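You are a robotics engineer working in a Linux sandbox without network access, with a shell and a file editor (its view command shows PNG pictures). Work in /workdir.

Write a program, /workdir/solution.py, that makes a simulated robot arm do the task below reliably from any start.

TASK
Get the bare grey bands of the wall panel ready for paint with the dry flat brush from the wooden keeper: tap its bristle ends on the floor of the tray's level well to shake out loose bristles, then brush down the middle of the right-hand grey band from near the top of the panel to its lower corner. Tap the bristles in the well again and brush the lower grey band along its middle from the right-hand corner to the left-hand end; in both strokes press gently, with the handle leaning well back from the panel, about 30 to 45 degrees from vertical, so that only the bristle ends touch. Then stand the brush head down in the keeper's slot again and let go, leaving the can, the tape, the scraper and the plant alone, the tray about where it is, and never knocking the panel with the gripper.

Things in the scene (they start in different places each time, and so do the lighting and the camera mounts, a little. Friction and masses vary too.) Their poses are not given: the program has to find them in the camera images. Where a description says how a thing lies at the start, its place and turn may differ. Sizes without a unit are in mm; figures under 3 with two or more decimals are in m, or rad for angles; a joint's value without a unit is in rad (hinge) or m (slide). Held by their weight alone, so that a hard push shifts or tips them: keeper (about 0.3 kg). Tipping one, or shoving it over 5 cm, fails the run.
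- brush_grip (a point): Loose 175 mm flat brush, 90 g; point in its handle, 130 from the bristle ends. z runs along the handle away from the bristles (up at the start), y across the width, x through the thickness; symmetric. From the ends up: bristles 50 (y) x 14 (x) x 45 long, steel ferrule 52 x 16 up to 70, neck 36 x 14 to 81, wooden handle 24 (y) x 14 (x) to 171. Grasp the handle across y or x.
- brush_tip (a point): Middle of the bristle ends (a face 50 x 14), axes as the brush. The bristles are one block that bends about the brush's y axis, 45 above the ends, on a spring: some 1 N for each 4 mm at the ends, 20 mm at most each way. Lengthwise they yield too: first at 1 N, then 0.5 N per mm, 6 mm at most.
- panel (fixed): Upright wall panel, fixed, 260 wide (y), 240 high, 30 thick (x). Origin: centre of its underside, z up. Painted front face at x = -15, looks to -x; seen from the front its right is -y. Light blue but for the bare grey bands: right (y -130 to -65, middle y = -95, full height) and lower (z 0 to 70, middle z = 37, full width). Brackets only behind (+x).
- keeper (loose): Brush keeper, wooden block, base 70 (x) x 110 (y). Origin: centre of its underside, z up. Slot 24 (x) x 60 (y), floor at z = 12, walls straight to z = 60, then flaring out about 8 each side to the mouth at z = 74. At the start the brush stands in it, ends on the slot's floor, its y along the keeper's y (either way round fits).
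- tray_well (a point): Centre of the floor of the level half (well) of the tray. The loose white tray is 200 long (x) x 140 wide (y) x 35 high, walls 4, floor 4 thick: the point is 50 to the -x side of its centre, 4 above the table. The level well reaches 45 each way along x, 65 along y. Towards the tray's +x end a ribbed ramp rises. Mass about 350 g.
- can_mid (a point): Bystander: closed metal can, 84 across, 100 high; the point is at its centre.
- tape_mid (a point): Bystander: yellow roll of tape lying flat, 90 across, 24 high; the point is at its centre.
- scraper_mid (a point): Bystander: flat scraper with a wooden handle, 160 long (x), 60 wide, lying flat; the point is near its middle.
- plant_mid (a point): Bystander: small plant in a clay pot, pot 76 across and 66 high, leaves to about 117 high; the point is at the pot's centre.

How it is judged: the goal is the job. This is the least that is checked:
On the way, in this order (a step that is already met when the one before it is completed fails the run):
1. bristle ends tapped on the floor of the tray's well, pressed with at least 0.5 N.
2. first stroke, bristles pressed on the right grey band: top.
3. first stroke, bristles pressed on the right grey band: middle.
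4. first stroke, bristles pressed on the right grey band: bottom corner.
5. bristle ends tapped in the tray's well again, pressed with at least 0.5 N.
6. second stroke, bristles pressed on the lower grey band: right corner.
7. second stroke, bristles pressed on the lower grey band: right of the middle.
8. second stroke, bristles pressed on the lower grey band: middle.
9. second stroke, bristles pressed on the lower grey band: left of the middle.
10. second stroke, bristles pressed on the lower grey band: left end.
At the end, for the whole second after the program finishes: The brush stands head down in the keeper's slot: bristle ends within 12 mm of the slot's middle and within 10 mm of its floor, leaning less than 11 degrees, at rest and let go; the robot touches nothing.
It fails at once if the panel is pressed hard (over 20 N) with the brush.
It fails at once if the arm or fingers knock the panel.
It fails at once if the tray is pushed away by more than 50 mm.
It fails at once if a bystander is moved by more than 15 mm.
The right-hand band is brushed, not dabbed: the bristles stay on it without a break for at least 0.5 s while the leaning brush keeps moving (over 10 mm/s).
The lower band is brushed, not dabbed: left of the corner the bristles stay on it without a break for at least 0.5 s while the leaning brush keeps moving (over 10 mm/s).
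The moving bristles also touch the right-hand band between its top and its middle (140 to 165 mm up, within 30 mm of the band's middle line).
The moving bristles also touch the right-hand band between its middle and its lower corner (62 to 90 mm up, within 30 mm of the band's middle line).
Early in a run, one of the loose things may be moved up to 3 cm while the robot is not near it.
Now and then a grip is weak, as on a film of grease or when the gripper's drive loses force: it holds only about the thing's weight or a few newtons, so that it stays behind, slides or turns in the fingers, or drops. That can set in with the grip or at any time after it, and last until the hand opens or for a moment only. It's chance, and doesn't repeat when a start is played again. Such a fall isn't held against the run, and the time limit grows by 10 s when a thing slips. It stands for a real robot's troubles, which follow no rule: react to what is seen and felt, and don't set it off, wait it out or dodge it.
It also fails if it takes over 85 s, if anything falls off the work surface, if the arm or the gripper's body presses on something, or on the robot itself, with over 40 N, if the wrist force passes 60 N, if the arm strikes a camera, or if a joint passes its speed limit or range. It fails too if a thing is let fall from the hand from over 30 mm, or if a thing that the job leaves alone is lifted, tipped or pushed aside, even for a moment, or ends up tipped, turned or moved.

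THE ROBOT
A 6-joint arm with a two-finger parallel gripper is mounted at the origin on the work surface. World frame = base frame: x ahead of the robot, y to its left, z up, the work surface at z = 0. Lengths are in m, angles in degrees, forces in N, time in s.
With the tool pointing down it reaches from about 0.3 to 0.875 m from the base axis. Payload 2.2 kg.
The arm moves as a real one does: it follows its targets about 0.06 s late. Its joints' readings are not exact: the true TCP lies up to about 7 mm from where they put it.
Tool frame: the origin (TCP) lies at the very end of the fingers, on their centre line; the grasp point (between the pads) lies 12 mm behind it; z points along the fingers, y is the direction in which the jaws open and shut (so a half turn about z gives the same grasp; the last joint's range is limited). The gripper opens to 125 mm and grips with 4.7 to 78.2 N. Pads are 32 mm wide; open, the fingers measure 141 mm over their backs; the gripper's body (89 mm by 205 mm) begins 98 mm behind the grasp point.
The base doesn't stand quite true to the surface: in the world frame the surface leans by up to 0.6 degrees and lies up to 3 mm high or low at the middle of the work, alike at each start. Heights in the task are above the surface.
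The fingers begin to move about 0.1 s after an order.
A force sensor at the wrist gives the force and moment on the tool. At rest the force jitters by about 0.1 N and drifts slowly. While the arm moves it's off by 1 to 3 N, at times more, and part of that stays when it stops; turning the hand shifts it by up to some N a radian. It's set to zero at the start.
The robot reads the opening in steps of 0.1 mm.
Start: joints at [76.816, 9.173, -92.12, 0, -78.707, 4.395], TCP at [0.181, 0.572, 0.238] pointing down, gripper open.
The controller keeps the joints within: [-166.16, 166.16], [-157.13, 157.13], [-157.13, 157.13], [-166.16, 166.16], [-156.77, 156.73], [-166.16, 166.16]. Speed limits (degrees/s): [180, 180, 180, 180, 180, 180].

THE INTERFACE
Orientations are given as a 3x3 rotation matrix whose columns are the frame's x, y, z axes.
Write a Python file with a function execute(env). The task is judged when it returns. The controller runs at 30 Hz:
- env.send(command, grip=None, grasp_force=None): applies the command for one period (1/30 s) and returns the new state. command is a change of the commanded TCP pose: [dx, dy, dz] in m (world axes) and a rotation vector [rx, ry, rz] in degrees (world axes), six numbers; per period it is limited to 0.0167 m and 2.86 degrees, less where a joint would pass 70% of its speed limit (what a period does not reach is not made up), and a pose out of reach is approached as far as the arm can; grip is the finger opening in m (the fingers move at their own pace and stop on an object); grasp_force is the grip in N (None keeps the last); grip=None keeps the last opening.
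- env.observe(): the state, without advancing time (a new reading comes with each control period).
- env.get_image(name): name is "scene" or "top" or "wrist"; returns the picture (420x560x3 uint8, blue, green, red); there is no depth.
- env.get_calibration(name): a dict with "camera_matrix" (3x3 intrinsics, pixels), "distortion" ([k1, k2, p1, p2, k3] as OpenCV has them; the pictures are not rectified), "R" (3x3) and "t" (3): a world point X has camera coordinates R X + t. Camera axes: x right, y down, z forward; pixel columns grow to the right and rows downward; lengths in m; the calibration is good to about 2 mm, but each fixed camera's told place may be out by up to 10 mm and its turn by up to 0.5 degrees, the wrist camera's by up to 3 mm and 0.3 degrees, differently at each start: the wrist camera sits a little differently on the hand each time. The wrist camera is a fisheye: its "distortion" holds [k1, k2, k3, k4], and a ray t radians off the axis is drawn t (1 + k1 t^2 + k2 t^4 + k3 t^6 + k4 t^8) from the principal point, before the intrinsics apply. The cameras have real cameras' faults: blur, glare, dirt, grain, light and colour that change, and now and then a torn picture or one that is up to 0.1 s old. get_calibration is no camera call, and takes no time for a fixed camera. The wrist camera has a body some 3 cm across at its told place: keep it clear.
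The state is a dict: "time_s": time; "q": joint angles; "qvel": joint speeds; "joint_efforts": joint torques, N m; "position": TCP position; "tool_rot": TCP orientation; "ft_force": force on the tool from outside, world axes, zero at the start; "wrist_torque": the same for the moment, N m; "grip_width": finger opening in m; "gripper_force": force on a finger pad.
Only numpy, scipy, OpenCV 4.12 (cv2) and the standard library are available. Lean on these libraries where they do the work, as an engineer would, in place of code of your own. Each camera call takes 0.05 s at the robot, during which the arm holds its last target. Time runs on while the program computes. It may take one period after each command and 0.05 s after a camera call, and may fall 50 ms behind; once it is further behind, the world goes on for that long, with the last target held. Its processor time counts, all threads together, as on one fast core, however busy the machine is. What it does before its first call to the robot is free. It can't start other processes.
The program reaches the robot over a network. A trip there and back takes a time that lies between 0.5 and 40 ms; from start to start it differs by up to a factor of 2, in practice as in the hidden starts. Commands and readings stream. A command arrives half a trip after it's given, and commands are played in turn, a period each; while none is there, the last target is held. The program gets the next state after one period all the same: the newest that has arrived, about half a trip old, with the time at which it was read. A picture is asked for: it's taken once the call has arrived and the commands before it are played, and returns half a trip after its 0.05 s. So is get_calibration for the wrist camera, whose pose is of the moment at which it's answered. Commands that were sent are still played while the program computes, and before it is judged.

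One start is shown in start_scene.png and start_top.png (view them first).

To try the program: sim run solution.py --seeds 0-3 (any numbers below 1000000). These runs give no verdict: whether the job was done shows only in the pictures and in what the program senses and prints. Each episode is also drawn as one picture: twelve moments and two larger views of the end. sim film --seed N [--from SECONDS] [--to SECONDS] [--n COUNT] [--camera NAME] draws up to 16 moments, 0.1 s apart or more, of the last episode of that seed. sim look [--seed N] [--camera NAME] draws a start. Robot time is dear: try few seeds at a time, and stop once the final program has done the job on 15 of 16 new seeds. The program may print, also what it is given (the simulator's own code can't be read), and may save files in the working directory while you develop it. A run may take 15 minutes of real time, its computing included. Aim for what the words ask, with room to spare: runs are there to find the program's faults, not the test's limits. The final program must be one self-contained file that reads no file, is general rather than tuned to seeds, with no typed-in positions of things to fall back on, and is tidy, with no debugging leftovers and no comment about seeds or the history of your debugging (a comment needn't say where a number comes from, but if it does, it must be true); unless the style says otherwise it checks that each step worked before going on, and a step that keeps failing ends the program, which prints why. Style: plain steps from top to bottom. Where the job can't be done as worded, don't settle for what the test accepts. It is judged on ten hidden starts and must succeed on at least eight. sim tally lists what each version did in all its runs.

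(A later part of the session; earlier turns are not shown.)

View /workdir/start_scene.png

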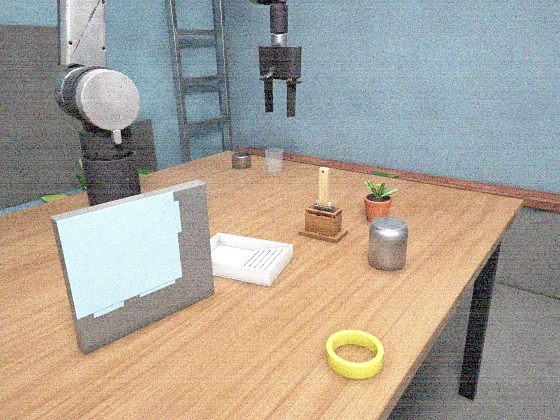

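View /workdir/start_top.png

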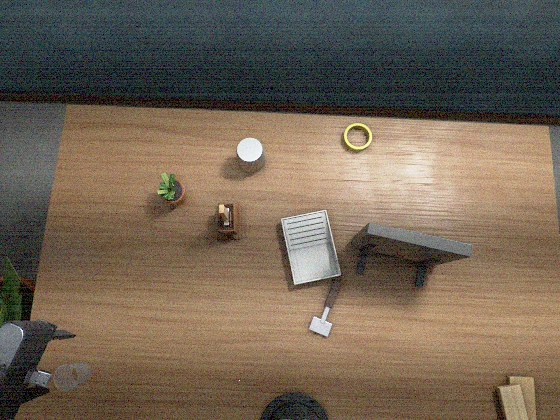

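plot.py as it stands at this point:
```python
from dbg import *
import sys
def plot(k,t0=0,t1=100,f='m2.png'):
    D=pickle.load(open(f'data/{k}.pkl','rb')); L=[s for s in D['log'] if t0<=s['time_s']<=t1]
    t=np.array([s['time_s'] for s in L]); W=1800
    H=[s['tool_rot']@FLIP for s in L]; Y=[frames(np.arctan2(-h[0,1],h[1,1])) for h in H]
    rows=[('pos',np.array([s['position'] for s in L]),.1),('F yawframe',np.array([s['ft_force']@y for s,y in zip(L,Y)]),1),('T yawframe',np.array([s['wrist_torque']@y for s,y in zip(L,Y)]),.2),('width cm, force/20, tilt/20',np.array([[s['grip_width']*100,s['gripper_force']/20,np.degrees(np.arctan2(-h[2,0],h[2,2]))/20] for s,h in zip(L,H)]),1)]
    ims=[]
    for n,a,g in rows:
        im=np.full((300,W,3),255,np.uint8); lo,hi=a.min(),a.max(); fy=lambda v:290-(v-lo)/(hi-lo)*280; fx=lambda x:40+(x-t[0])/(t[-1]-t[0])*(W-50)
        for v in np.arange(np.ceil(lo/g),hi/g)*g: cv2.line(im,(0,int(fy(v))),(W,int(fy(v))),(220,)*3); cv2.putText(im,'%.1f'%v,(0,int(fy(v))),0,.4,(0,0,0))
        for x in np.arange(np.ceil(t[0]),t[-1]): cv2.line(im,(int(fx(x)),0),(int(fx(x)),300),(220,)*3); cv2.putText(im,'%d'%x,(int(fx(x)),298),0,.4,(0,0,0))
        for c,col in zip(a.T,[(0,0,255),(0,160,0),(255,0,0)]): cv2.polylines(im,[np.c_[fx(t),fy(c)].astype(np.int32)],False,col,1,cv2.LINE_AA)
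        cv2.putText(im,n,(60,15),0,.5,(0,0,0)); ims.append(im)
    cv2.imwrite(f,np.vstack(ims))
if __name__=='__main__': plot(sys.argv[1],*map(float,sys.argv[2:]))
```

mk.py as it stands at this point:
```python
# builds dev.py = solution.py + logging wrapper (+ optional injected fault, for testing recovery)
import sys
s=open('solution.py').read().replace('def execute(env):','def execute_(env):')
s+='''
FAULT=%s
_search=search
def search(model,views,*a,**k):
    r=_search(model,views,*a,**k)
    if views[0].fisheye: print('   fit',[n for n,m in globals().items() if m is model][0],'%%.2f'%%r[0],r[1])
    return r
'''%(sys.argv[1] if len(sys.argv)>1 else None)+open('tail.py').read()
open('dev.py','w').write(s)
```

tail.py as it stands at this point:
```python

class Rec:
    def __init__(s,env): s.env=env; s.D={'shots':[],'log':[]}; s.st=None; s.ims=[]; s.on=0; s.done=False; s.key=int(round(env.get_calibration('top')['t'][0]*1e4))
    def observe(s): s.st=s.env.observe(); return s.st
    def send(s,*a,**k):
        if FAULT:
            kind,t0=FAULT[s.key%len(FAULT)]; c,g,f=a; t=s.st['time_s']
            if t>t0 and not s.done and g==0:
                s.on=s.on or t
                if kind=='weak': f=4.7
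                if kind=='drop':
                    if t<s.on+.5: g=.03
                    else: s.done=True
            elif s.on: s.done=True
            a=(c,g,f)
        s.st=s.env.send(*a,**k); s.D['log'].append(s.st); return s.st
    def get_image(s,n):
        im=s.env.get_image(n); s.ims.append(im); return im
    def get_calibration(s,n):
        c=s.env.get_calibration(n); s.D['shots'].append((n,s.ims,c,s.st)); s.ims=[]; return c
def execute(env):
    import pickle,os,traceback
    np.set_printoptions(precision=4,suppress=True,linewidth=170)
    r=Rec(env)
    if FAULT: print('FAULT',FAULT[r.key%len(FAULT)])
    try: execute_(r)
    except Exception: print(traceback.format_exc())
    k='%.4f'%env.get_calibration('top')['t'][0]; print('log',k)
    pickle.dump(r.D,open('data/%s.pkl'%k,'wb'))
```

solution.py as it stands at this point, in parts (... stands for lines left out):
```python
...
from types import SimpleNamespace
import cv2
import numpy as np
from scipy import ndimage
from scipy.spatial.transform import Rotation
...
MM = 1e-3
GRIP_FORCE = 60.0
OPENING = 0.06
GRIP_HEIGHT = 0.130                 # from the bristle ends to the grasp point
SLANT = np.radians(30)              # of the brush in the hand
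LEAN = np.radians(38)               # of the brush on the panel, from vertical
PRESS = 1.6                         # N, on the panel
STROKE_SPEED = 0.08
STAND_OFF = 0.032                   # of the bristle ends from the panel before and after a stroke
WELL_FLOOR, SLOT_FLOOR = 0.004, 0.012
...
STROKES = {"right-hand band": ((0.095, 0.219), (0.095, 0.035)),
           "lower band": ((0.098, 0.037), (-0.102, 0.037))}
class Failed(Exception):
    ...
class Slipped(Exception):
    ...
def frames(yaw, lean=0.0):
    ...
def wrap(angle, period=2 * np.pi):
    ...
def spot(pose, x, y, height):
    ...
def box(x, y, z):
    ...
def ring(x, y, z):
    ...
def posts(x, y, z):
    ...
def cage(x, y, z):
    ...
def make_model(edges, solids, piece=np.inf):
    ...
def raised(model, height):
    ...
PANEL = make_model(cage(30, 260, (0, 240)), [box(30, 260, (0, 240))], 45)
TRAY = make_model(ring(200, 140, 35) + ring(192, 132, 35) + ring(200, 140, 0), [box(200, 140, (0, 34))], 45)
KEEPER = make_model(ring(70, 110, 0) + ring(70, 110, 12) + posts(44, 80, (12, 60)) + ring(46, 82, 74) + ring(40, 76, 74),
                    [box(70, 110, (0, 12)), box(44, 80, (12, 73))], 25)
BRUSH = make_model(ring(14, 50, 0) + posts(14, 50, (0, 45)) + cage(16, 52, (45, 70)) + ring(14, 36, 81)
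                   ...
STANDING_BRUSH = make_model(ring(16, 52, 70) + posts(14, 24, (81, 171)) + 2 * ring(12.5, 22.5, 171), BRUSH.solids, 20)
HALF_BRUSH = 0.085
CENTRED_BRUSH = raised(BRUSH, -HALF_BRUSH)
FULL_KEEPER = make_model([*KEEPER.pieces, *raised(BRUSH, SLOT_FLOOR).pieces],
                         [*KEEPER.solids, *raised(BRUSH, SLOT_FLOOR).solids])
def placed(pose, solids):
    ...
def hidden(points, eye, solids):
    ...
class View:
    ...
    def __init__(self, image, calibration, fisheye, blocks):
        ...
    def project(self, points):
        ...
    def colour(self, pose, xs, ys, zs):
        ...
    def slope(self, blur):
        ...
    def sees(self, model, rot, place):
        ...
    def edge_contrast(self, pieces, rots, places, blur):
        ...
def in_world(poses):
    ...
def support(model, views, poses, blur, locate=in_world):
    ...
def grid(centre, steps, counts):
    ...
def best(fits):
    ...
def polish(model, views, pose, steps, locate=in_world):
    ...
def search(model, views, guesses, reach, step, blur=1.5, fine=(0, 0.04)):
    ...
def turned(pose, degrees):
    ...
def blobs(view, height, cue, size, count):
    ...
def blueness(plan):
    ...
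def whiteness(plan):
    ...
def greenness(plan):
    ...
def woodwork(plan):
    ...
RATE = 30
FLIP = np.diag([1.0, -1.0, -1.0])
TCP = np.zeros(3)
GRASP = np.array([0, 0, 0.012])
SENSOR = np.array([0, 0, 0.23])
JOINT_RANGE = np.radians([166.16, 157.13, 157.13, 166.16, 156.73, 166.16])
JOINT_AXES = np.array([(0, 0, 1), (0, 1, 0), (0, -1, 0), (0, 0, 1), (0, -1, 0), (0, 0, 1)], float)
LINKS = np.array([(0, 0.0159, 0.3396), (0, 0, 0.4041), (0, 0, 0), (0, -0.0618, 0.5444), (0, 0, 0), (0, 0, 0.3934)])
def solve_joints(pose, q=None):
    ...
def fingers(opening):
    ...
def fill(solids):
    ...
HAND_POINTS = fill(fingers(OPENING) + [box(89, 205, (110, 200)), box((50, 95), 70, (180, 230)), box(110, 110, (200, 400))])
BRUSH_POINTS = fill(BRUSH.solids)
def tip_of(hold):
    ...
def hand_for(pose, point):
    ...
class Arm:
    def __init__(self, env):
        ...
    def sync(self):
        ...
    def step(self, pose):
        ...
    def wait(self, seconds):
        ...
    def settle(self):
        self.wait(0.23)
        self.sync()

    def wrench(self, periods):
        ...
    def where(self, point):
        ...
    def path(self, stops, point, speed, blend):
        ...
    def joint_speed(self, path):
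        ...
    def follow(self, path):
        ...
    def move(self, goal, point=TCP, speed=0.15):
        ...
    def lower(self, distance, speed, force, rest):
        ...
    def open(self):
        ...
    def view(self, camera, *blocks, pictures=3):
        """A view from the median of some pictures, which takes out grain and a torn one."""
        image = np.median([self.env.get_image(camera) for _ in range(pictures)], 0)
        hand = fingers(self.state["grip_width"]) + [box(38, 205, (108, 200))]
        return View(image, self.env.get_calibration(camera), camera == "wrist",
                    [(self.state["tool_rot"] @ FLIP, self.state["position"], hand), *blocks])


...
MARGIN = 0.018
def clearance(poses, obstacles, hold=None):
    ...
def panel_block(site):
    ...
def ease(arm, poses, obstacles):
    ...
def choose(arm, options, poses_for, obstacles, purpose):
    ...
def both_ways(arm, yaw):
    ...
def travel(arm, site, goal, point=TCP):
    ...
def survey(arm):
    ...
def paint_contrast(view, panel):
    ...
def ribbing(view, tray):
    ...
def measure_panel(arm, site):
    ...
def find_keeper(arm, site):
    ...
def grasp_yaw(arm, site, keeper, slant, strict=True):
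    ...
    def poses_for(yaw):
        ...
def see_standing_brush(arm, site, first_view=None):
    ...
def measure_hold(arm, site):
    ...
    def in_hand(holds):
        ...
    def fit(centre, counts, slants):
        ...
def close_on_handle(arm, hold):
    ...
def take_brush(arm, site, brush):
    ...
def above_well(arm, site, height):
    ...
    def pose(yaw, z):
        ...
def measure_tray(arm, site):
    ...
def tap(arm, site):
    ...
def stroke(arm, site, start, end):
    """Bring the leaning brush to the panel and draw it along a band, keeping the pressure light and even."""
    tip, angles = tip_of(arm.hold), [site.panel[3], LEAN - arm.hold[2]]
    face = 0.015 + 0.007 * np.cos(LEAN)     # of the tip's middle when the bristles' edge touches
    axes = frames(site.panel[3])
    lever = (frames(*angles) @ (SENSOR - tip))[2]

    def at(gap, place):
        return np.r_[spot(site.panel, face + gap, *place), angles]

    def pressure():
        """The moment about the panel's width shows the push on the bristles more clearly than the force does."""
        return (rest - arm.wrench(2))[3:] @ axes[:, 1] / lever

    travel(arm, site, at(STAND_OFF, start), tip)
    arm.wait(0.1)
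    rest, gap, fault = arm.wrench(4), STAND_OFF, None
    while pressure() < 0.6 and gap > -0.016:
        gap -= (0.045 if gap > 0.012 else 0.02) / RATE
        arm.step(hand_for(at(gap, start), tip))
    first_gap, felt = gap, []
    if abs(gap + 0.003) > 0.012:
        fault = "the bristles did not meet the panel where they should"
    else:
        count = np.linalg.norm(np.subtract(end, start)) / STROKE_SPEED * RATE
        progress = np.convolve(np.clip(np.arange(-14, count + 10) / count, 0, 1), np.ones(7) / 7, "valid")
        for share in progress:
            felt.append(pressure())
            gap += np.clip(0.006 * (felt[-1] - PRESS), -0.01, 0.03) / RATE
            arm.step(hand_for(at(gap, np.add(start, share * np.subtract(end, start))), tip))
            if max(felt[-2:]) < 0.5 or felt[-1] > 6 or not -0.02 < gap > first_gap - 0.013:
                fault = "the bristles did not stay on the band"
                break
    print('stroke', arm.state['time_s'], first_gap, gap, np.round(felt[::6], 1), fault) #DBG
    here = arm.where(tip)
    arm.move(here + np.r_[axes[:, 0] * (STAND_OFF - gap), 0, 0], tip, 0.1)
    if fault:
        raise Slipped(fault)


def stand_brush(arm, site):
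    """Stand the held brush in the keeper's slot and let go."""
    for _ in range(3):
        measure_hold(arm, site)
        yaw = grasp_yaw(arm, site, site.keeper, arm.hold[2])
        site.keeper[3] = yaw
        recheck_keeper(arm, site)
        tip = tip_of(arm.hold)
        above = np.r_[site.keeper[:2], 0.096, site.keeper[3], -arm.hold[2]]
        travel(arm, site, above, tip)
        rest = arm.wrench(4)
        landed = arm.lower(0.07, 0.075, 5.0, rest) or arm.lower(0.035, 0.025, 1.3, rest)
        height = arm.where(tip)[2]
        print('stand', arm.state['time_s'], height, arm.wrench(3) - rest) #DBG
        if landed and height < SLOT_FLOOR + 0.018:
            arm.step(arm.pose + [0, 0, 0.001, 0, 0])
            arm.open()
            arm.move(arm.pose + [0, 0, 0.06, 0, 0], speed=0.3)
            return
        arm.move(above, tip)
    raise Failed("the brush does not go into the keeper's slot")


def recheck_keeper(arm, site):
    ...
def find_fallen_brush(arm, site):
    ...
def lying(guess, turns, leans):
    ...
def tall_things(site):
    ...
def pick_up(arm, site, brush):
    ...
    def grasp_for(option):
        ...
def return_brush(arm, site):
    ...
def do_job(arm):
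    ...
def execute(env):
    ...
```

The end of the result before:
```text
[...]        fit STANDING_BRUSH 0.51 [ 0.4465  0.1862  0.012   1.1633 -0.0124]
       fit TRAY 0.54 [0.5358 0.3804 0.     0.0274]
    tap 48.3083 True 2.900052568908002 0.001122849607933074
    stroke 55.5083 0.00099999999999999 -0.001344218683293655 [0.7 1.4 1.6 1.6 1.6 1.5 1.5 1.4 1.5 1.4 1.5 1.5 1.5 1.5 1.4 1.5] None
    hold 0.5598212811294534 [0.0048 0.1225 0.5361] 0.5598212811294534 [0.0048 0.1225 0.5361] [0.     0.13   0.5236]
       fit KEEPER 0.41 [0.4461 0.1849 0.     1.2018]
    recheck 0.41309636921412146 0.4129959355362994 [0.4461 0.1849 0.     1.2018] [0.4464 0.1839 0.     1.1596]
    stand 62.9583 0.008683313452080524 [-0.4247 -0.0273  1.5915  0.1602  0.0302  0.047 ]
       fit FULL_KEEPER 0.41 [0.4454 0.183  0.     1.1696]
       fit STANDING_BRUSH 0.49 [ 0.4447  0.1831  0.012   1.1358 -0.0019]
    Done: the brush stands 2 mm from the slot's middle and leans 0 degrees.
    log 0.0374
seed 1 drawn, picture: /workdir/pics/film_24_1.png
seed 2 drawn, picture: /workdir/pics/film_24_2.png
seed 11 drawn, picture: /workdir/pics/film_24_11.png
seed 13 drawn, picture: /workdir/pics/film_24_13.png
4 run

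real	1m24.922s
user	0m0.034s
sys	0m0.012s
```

```bash
cd /workdir; python3 plot.py 0.0374 26 32; python3 -c "
from plot import *
plot('0.0915',33,41,'m.png')"
```

View /workdir/m2.png

View /workdir/m.png

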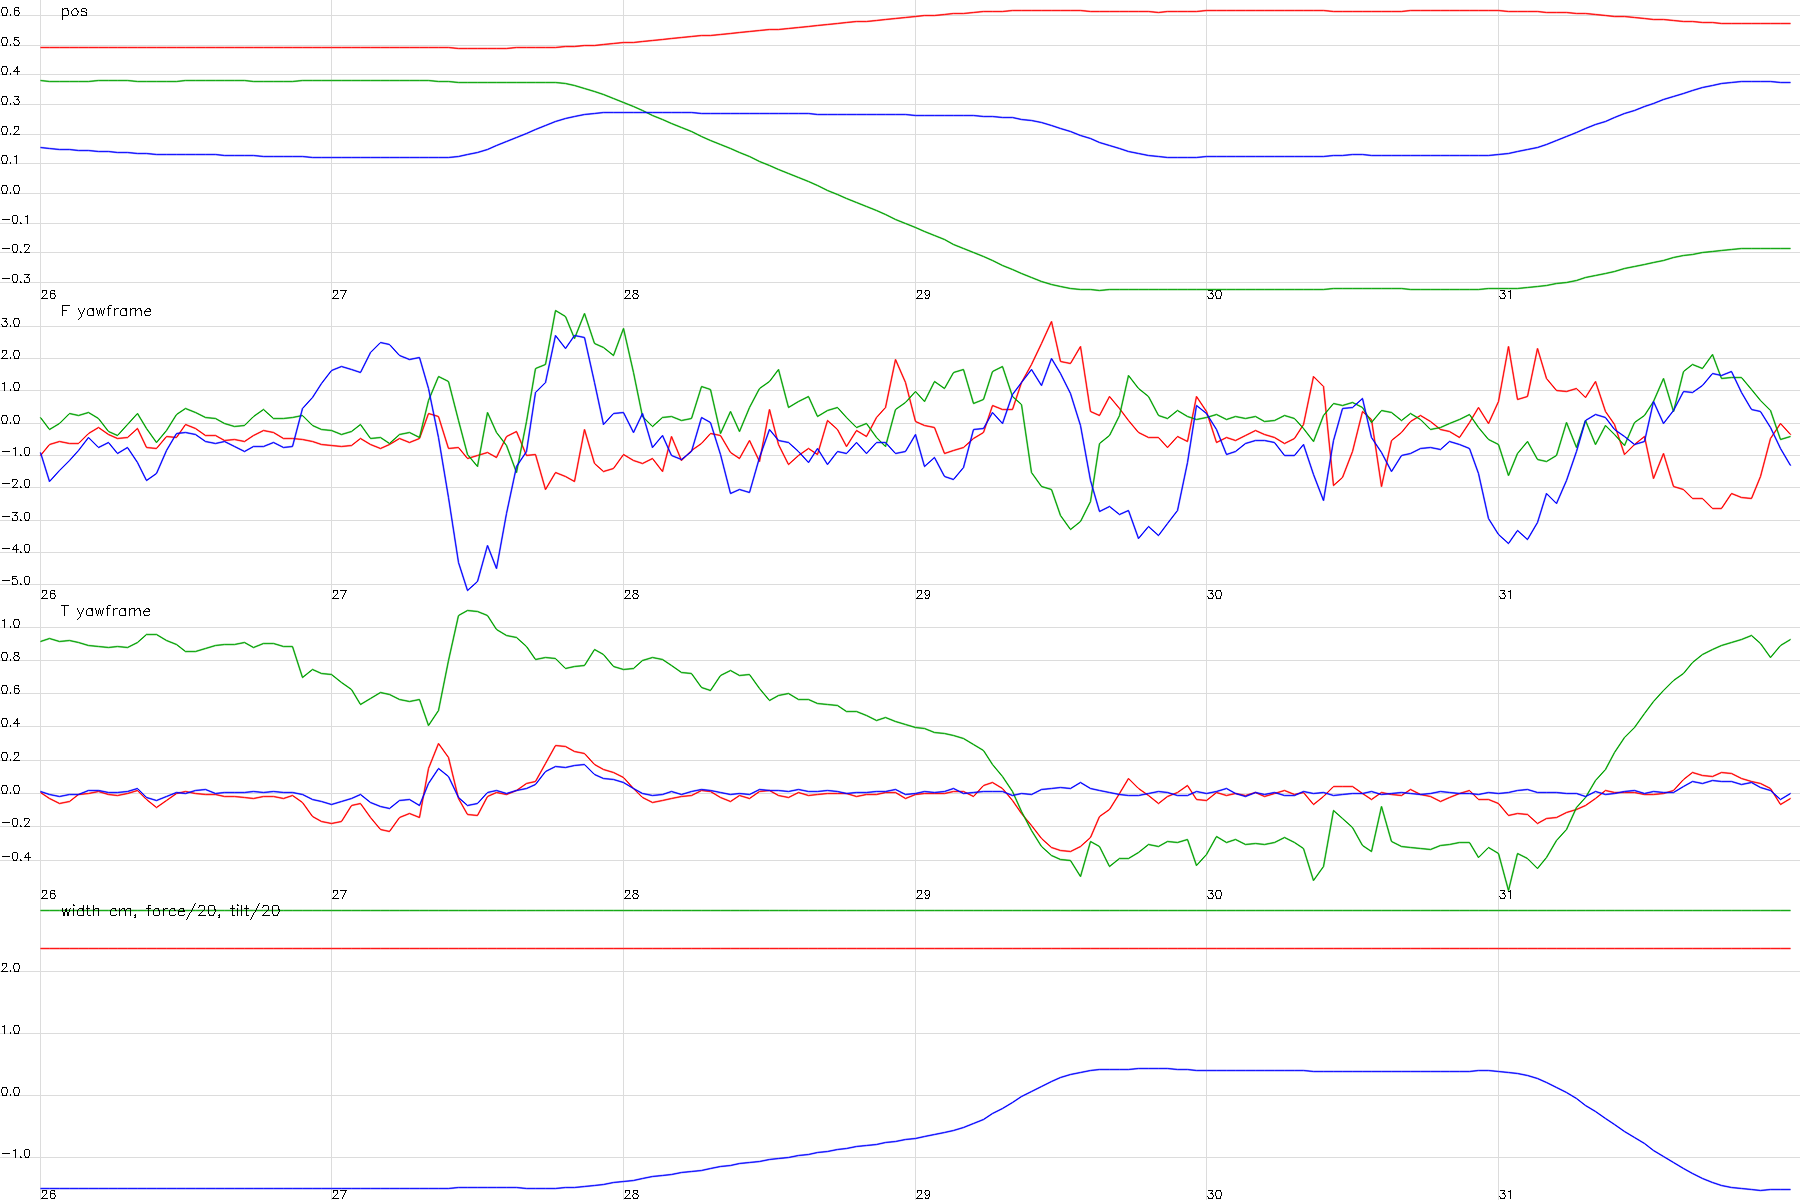

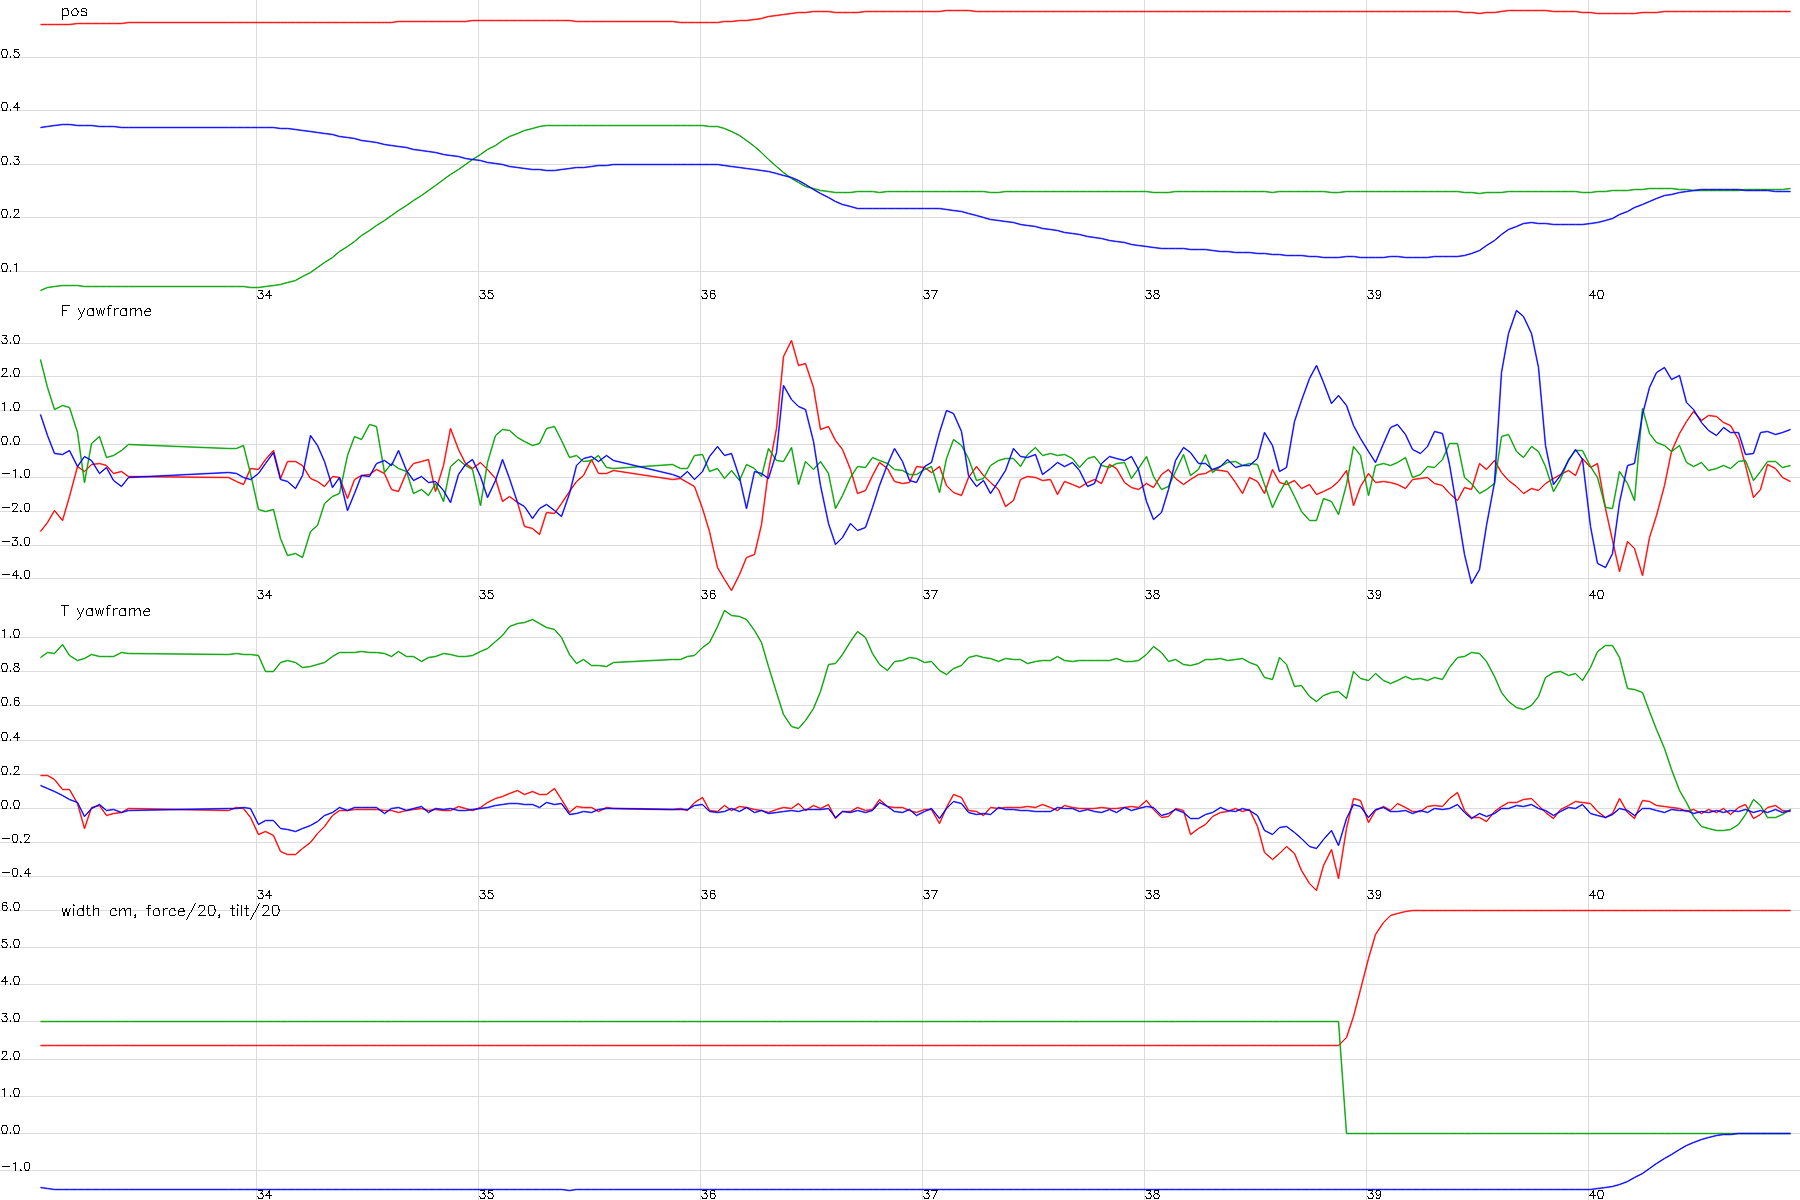

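```bash
cd /workdir; cat > ed.py <<'E'
class Ed:
    def __init__(s,f='solution.py'): s.f=f; s.s=open(f).read()
    def rep(s,a,b):
        assert s.s.count(a)==1,(s.s.count(a),a)
        s.s=s.s.replace(a,b)
    def fn(s,name,new,nxt):
        a=s.s.index('def '+name+'('); b=s.s.index(nxt,a); s.s=s.s[:a]+new+s.s[b:]
    def save(s): open(s.f,'w').write(s.s)
E
python3 - <<'E'
from ed import Ed
e=Ed()
e.rep('''        self.wait(0.23)
        self.sync()
''','''        self.wait(0.27)
        if np.linalg.norm(self.state["position"] - self.pose[:3]) > 0.008:
            self.wait(0.3)
            self.sync()
''')
e.rep('''        hand = fingers(self.state["grip_width"])''','''        self.state = self.env.observe()
        print('   res', (self.state['position'] - self.pose[:3]) * 1000) #DBG
        self.sync()
        hand = fingers(self.state["grip_width"])''')
e.rep('''"""A view from the median''','''"""At rest: a view from the median''')
e.rep('''    while pressure() < 0.6 and gap > -0.016:
        gap -= (0.045 if gap > 0.012 else 0.02) / RATE
''','''    while pressure() < (1.3 if gap > 0.012 else 0.6) and gap > -0.016:
        gap -= np.interp(gap, [0.010, 0.016, STAND_OFF - 0.003, STAND_OFF], [0.02, 0.05, 0.05, 0.015]) / RATE
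''')
e.rep('arm.lower(0.035, 0.025, 1.3, rest)','arm.lower(0.035, 0.025, 1.8, rest)')
e.rep('arm.step(arm.pose + [0, 0, 0.001, 0, 0])','arm.step(arm.pose + [0, 0, 0.002, 0, 0])')
e.save()
e=Ed('tail.py'); e.s=e.s.replace('FAULT[s.key%len(FAULT)]','FAULT[s.key]').replace('FAULT[r.key%len(FAULT)]','FAULT[r.key]'); e.save()
E
python3 mk.py "{1119:('weak',5),104:('drop',19.3),963:('drop',13.6),854:('drop',23)}"; time sim run dev.py --seeds 5,7,8,9
```

```text
seed 5: ran (78.06 s, 2.83 s of it while the program computed)
  peaks (forces smoothed over 0.04 s; joint_speed as a share of its limit): {'wrist_N': 8.87, 'joint_speed': 0.63}
  printed:
    FAULT ('weak', 5)
       res [0.0194 0.0173 0.0236]
       res [0.0093 0.0085 0.0114]
       res [0.8    0.8912 4.2833]
       fit PANEL 0.63 [ 0.5593 -0.3197 -0.011  -0.1243]
       res [ 0.3486 -0.5206 -0.1468]
       fit FULL_KEEPER 0.49 [ 0.4666 -0.0194  0.      4.221 ]
       fit FULL_KEEPER 0.21 [0.4688 0.1276 0.     4.67  ]
       fit FULL_KEEPER 0.17 [0.5435 0.0827 0.     4.4977]
       res [ 0.1351  0.3317 -0.2906]
       fit FULL_KEEPER 0.50 [ 0.4678 -0.0204  0.      1.0744]
       fit STANDING_BRUSH 0.64 [ 0.4686 -0.0179  0.012   1.0969 -0.015 ]
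       res [-0.5014  0.0183  0.8147]
       fit TRAY 0.64 [0.4984 0.3758 0.     6.1009]
    tap 16.1583 True 2.8279562315291575 0.0024000000000000687
    stroke 20.825 -0.016315536529601823 -0.016315536529601823 [] the bristles did not meet the panel where they should
    Starting the right-hand band again: the bristles did not meet the panel where they should.
       res [ 0.1025  0.0359 -1.5432]
    hold 0.5298227453421052 [0.0067 0.1245 0.3736] 0.5334318197281025 [0.0045 0.125  0.3452] [0.     0.13   0.5236]
       res [ 0.3575 -1.0717  0.9627]
       fit KEEPER 0.52 [ 0.4695 -0.0219  0.      1.0969]
    recheck 0.5249645990213141 0.5255243825000152 [ 0.4695 -0.0219  0.      1.0969] [ 0.4683 -0.0231  0.      1.1169]
    stand 27.1083 0.058499999999999996 [-1.598  -1.0373  7.2694  0.7004  0.0306  0.1608]
       res [-0.7561  1.4556 -0.8003]
    hold 0.416393170296573 [0.0035 0.1215 0.4611] 0.5473781075135629 [0.0063 0.1175 0.3602] [0.     0.13   0.5236]
       res [ 0.7429 -1.1604  1.2024]
       fit KEEPER 0.50 [ 0.468  -0.0219  0.      1.0519]
    recheck 0.5035130479520755 0.49698179342192456 [ 0.468  -0.0219  0.      1.0519] [ 0.4683 -0.0231  0.      1.1169]
    stand 34.375 0.012666666666666646 [-0.2539  0.6368  2.2921  0.3273 -0.0719  0.0045]
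       res [-0.6166  0.3026 -0.8842]
       res [0.97   0.4497 0.9919]
       fit FULL_KEEPER 0.54 [ 0.4684 -0.0224  0.      1.1167]
       fit STANDING_BRUSH 0.65 [ 0.4692 -0.021   0.012   1.1054 -0.0112]
       res [-0.8268 -0.02    0.0485]
       fit TRAY 0.62 [0.4994 0.3777 0.     6.1282]
    tap 46.2 True 2.7389556967433135 0.001666666666666733
    stroke 53.0 -0.00031553652960182913 -0.0009592165614129563 [0.6 1.3 1.5 1.6 1.8 1.6 1.6 1.7 1.7 1.6 1.6 1.6 1.6 1.6 1.9] None
    tap 57.9 True 2.425820418406151 0.001666666666666733
    stroke 65.1667 -0.0009822031962684959 -0.0034813198385104734 [0.7 1.4 1.5 1.6 1.6 1.5 1.5 1.5 1.5 1.4 1.5 1.4 1.5 1.4 1.5 1.6] None
       res [ 0.2165 -0.4336 -0.8529]
    hold 0.5432828321792812 [0.0048 0.1242 0.5361] 0.5433895198275546 [0.0045 0.1242 0.535 ] [0.     0.13   0.5236]
       res [ 0.0258 -0.3108  0.0259]
       fit KEEPER 0.57 [ 0.4692 -0.0214  0.      1.1542]
    recheck 0.5699626848003783 0.5697595303670961 [ 0.4692 -0.0214  0.      1.1542] [ 0.4682 -0.0226  0.      1.1092]
    stand 72.9167 0.006833333333333497 [-0.4604 -0.3294  2.328   0.2068  0.04    0.0329]
       res [-0.2621  0.3241  0.0126]
       res [0.9283 0.3942 0.8379]
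       fit FULL_KEEPER 0.54 [ 0.4688 -0.023   0.      1.114 ]
       fit STANDING_BRUSH 0.65 [ 0.4694 -0.022   0.012   1.1177 -0.0112]
    Done: the brush stands 1 mm from the slot's middle and leans 1 degrees.
    log 0.1119
seed 7: ran (82.79 s, 4.02 s of it while the program computed)
  peaks (forces smoothed over 0.04 s; joint_speed as a share of its limit): {'wrist_N': 4.54, 'joint_speed': 0.7}
  printed:
    FAULT ('drop', 19.3)
       res [0.0172 0.0198 0.0266]
       res [0.0111 0.0063 0.0099]
       res [0.9325 0.9777 4.4975]
       fit PANEL 0.57 [ 0.5423 -0.168  -0.007  -0.1489]
       res [ 0.04   -0.501  -0.4297]
       fit FULL_KEEPER 0.39 [0.4559 0.2236 0.     5.102 ]
       fit FULL_KEEPER 0.38 [0.4549 0.2239 0.     2.0066]
       res [0.7668 0.668  0.8683]
       fit FULL_KEEPER 0.40 [ 0.4548  0.2247  0.     -1.1264]
       fit STANDING_BRUSH 0.52 [ 0.4553  0.2246  0.012  -1.1789  0.0075]
       res [-0.8837 -0.2711 -0.7574]
       fit TRAY 0.60 [0.6232 0.0972 0.     6.1509]
    tap 14.875 True 2.976111886017254 -0.0019999999999999463
    stroke 19.5417 -0.0009822031962684959 -0.0019196769372547364 [0.8 1.5 1.6 1.6 1.8 1.8 1.7 1.6 0.8] the bristles did not stay on the band
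    Starting the right-hand band again: the brush has left the hand.
       res [ 0.6704 -0.7318  0.0142]
       res [-0.0773  0.3299 -0.1951]
    fallen [(np.float64(0.6119233343211165), array([ 0.7202, -0.1204,  0.008 ,  6.0091,  1.5708])), (np.float64(0.5449971666872002), array([ 0.7173, -0.1147,  0.008 ,  5.9966,  1.5708])), (np.float64(0.49379245524842996), array([ 0.624 , -0.0929,  0.008 ,  2.8675,  1.5708])), (np.float64(0.3806816723441858), array([ 0.7373, -0.1584,  0.0371,  5.7221,  1.2217])), (np.float64(0.3588561796938824), array([0.363 , 0.3774, 0.0371, 5.2047, 1.2217])), (np.float64(0.26968615660461503), array([0.4891, 0.24  , 0.0371, 3.6527, 1.2217])), (np.float64(0.2644609367197636), array([ 0.6784, -0.1337,  0.0371,  5.4168,  1.2217])), (np.float64(0.2583964746347521), array([0.4389, 0.2178, 0.008 , 0.3616, 1.5708]))]
       res [-0.4674  0.6259  0.3072]
       res [ 0.028  -1.0459 -0.1966]
       fit CENTRED_BRUSH 0.66 [ 0.7164 -0.1127  0.0055  6.0291  1.5708]
    fallen wrist 0.6637085274388566 [ 0.7164 -0.1127  0.0055  6.0291  1.5708]
    pick (0.105, np.float64(0.34906585039886595), 1) [ 0.7405 -0.1189  0.0187 -0.2541  0.3491] [ 0.7405 -0.1189  0.0131 -0.2541  0.3491] [ 0.0076 -0.     -0.1098] 1.2217304763960306
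       res [0.2037 0.2041 0.2788]
    hold 0.5239519517330855 [0.0056 0.1026 1.2417] 0.5274322487514101 [0.0057 0.0978 1.2281] [0.0076 0.1098 1.2217]
       res [-0.1609  0.6077 -0.5055]
       fit KEEPER 0.27 [ 0.4503  0.2252  0.     -1.1741]
    recheck 0.2691936705652102 0.2691546369065714 [ 0.4503  0.2252  0.     -1.1741] [ 0.4545  0.2264  0.     -1.1764]
    stand 40.95 0.00349999999999992 [-0.2669  0.004   2.1975 -0.5105 -0.1552 -0.053 ]
       res [-0.64   -0.1466 -0.0306]
       res [1.0913 0.2197 0.743 ]
       fit FULL_KEEPER 0.41 [ 0.4554  0.2281  0.     -1.1664]
       fit STANDING_BRUSH 0.50 [ 0.4534  0.2329  0.012  -1.1476  0.0312]
       res [-0.5963 -0.449  -0.2518]
       fit TRAY 0.59 [0.626  0.0966 0.     6.1509]
    tap 52.1417 True 2.544734487159665 -0.0005333333333332746
    stroke 58.4083 -0.003648869862935162 -0.0037727716862553983 [0.8 1.5 1.6 1.6 1.8 1.7 1.7 1.6 1.6 1.5 1.6 1.6 1.5 1.6 1.9] None
    tap 62.875 True 2.506448624271644 -0.0005333333333332746
    stroke 69.775 -0.0043155365296018286 -0.006594437446970349 [0.8 1.5 1.6 1.6 1.6 1.6 1.7 1.5 1.4 1.4 1.4 1.4 1.4 1.4 1.5 1.5] None
       res [ 0.0069 -0.3665 -0.3324]
    hold 0.5952158883595555 [0.004  0.1247 0.4911] 0.5952231774486726 [0.004  0.1248 0.49  ] [0.     0.13   0.5236]
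       res [ 0.6312  0.1334 -0.1371]
       fit KEEPER 0.44 [ 0.4517  0.2261  0.     -1.1964]
    recheck 0.4381639208517611 0.4382714719608527 [ 0.4517  0.2261  0.     -1.1964] [ 0.4532  0.2274  0.     -1.1714]
    stand 77.6 0.006833333333333497 [-0.0809 -0.0642  1.9892 -0.299  -0.0066 -0.058 ]
       res [-0.8403  0.5498  0.0816]
       res [0.8719 0.2047 0.7676]
       fit FULL_KEEPER 0.40 [ 0.4543  0.2274  0.     -1.1615]
       fit STANDING_BRUSH 0.51 [ 0.4543  0.2285  0.012  -1.184   0.0218]
    Done: the brush stands 3 mm from the slot's middle and leans 1 degrees.
    log 0.0104
seed 8: ran (23.91 s, 3.87 s of it while the program computed)
  peaks (forces smoothed over 0.04 s; joint_speed as a share of its limit): {'wrist_N': 7.48, 'joint_speed': 0.61}
  printed:
    FAULT ('drop', 13.6)
       res [0.0189 0.0202 0.0286]
       res [0.013  0.0056 0.0087]
       res [0.9023 0.8497 4.5095]
       fit PANEL 0.51 [ 0.629  -0.1927 -0.0095  0.0752]
       res [ 0.1225 -0.5349 -0.3907]
       fit FULL_KEEPER 0.42 [0.6086 0.1501 0.     1.4413]
       fit FULL_KEEPER 0.42 [0.6086 0.1503 0.     1.4458]
       res [0.5428 0.5311 0.4933]
       fit FULL_KEEPER 0.42 [0.6089 0.1501 0.     1.4558]
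       fit STANDING_BRUSH 0.55 [0.6088 0.1487 0.012  1.5083 0.    ]
       res [-0.4855  0.4832  0.1871]
       fit TRAY 0.57 [0.4193 0.2492 0.     6.1263]
    Starting the right-hand band again: the brush has left the hand.
       res [-0.4264 -0.8181 -0.6072]
       res [0.42   0.177  0.2928]
    fallen [(np.float64(0.6202349228592398), array([0.3244, 0.0999, 0.008 , 4.0268, 1.5708])), (np.float64(0.6198654645976959), array([0.3241, 0.0997, 0.008 , 4.0268, 1.5708])), (np.float64(0.3816846912351705), array([0.5774, 0.2278, 0.0371, 5.4783, 1.2217])), (np.float64(0.36260733847513776), array([0.4932, 0.349 , 0.0371, 2.0756, 1.2217])), (np.float64(0.3194347437689456), array([0.4683, 0.3927, 0.0371, 2.0881, 1.2217])), (np.float64(0.29664697810960156), array([0.6621, 0.1448, 0.0371, 3.1786, 1.2217])), (np.float64(0.2850327435980517), array([0.374 , 0.554 , 0.008 , 5.236 , 1.5708])), (np.float64(0.2737684560209912), array([0.598 , 0.1452, 0.008 , 0.0741, 1.5708]))]
       res [-0.2598  0.4971 -0.4495]
       res [ 0.1942 -0.8201 -0.0945]
       fit CENTRED_BRUSH 0.60 [0.3164 0.1061 0.0061 4.0518 1.5633]
    fallen wrist 0.6028971022617245 [0.3164 0.1061 0.0061 4.0518 1.5633]
    Stopped: there is no clear pose within reach to pick up the fallen brush.
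    log 0.0963
seed 9: ran (75.58 s, 4.53 s of it while the program computed)
  peaks (forces smoothed over 0.04 s; joint_speed as a share of its limit): {'wrist_N': 5.55, 'joint_speed': 0.62}
  printed:
    FAULT ('drop', 23)
       res [0.021  0.0192 0.0254]
       res [0.0111 0.0052 0.0098]
       res [0.8509 0.9143 4.5029]
       fit PANEL 0.51 [ 0.5895 -0.215  -0.0075  0.0744]
       res [ 0.2484 -0.0346 -0.2283]
       fit FULL_KEEPER 0.34 [0.4609 0.0214 0.     2.0867]
       fit FULL_KEEPER 0.21 [ 0.3538 -0.0187  0.      1.6676]
       res [ 0.2658 -0.4353 -0.3725]
       fit FULL_KEEPER 0.33 [ 0.4598  0.0205  0.     -1.0747]
       fit STANDING_BRUSH 0.39 [ 0.4598  0.0206  0.012  -1.0597  0.    ]
       res [-0.6405 -0.0909 -0.086 ]
       fit TRAY 0.44 [0.6117 0.3353 0.     6.0091]
    tap 14.8417 True 2.7434027015477787 0.0024000000000000687
    stroke 21.175 -0.0009822031962684959 -0.000959179258082069 [0.6 1.4 1.6 1.6 1.8 1.8 1.7 1.7 1.6 1.6 1.6 1.6 1.6 1.6 1.9] None
    Starting the lower band again: the brush has left the hand.
       res [0.8955 0.001  0.334 ]
       res [-0.0851  0.0946  0.2184]
    fallen [(np.float64(0.5949438377566624), array([0.5603, 0.1285, 0.008 , 4.5566, 1.5708])), (np.float64(0.5101409972288921), array([0.538 , 0.1349, 0.008 , 4.5566, 1.5708])), (np.float64(0.5100297750949416), array([0.5383, 0.1347, 0.008 , 4.5629, 1.5708])), (np.float64(0.3761947641562382), array([0.5763, 0.2281, 0.008 , 1.4213, 1.5708])), (np.float64(0.3709940240295803), array([0.5304, 0.0818, 0.008 , 0.9039, 1.5708])), (np.float64(0.3619830457327435), array([ 0.5218, -0.0407,  0.008 ,  5.2797,  1.5708])), (np.float64(0.3440997761614957), array([0.5006, 0.0359, 0.008 , 3.7027, 1.5708])), (np.float64(0.12350635406280229), array([0.5533, 0.3232, 0.008 , 5.7721, 1.5708]))]
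       res [-0.8843  0.7046  0.0035]
       res [ 0.1338 -0.9134 -0.4837]
       fit CENTRED_BRUSH 0.61 [0.5453 0.1275 0.0031 4.5716 1.5851]
    fallen wrist 0.605423423509548 [0.5453 0.1275 0.0031 4.5716 1.5851]
    pick (0.105, np.float64(0.36336523819801525), 1) [ 0.5416  0.1017  0.0189 -1.7116  0.3634] [ 0.5416  0.1017  0.0132 -1.7116  0.3634] [ 0.0105  0.     -0.111 ] 1.2217304763960306
       res [-0.0384  1.0841  0.1075]
    hold 0.5381295094846337 [0.004  0.1062 1.2392] 0.5580965112304181 [0.0018 0.1048 1.2031] [0.0105 0.111  1.2217]
       res [ 0.3624 -0.6364 -0.178 ]
       fit KEEPER 0.21 [ 0.4623  0.016   0.     -1.117 ]
    recheck 0.2067224963440819 0.20664980611282413 [ 0.4623  0.016   0.     -1.117 ] [ 0.4588  0.018   0.     -1.0547]
    stand 44.9333 0.0043333333333333 [ 0.2539 -0.2505  2.4132 -0.4669 -0.2193 -0.039 ]
       res [-0.9445  0.6083 -0.0003]
       res [ 1.2068 -0.6044  0.4825]
       fit FULL_KEEPER 0.28 [ 0.4588  0.021   0.     -1.0746]
       fit STANDING_BRUSH 0.34 [ 0.4585  0.0235  0.012  -1.0558  0.003 ]
       res [-0.6585 -0.3386 -0.5132]
       fit TRAY 0.46 [0.6123 0.3359 0.     6.0119]
    tap 55.8833 True 2.6450734705608143 0.001666666666666733
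    stroke 62.7167 -0.0016488698629351624 -0.0044798064111096275 [0.7 1.3 1.6 1.6 1.6 1.5 1.5 1.4 1.4 1.4 1.4 1.4 1.4 1.4 1.4 1.6] None
       res [ 0.2913 -0.0073 -0.0234]
    hold 0.4876383715735571 [-0.0013  0.124   0.4961] 0.4876383715735571 [-0.0013  0.124   0.4961] [0.     0.13   0.5236]
       res [0.3518 0.0795 0.1389]
       fit KEEPER 0.34 [ 0.459   0.0165  0.     -1.0821]
    recheck 0.3350389423858115 0.33537144533316643 [ 0.459   0.0165  0.     -1.0821] [ 0.4598  0.0185  0.     -1.0621]
    stand 70.425 0.0076666666666668215 [-0.1539  0.0237  1.9232 -0.1794 -0.0012 -0.0273]
       res [-1.0718  0.7419 -0.3749]
       res [ 1.1309 -0.5325  0.8437]
       fit FULL_KEEPER 0.31 [ 0.4601  0.0185  0.     -1.0519]
       fit STANDING_BRUSH 0.37 [ 0.4603  0.0189  0.012  -1.0519  0.003 ]
    Done: the brush stands 1 mm from the slot's middle and leans 0 degrees.
    log 0.0854
seed 5 drawn, picture: /workdir/pics/film_28_5.png
seed 7 drawn, picture: /workdir/pics/film_28_7.png
seed 8 drawn, picture: /workdir/pics/film_28_8.png
seed 9 drawn, picture: /workdir/pics/film_28_9.png
4 run

real	1m54.571s
user	0m0.043s
sys	0m0.001s
```

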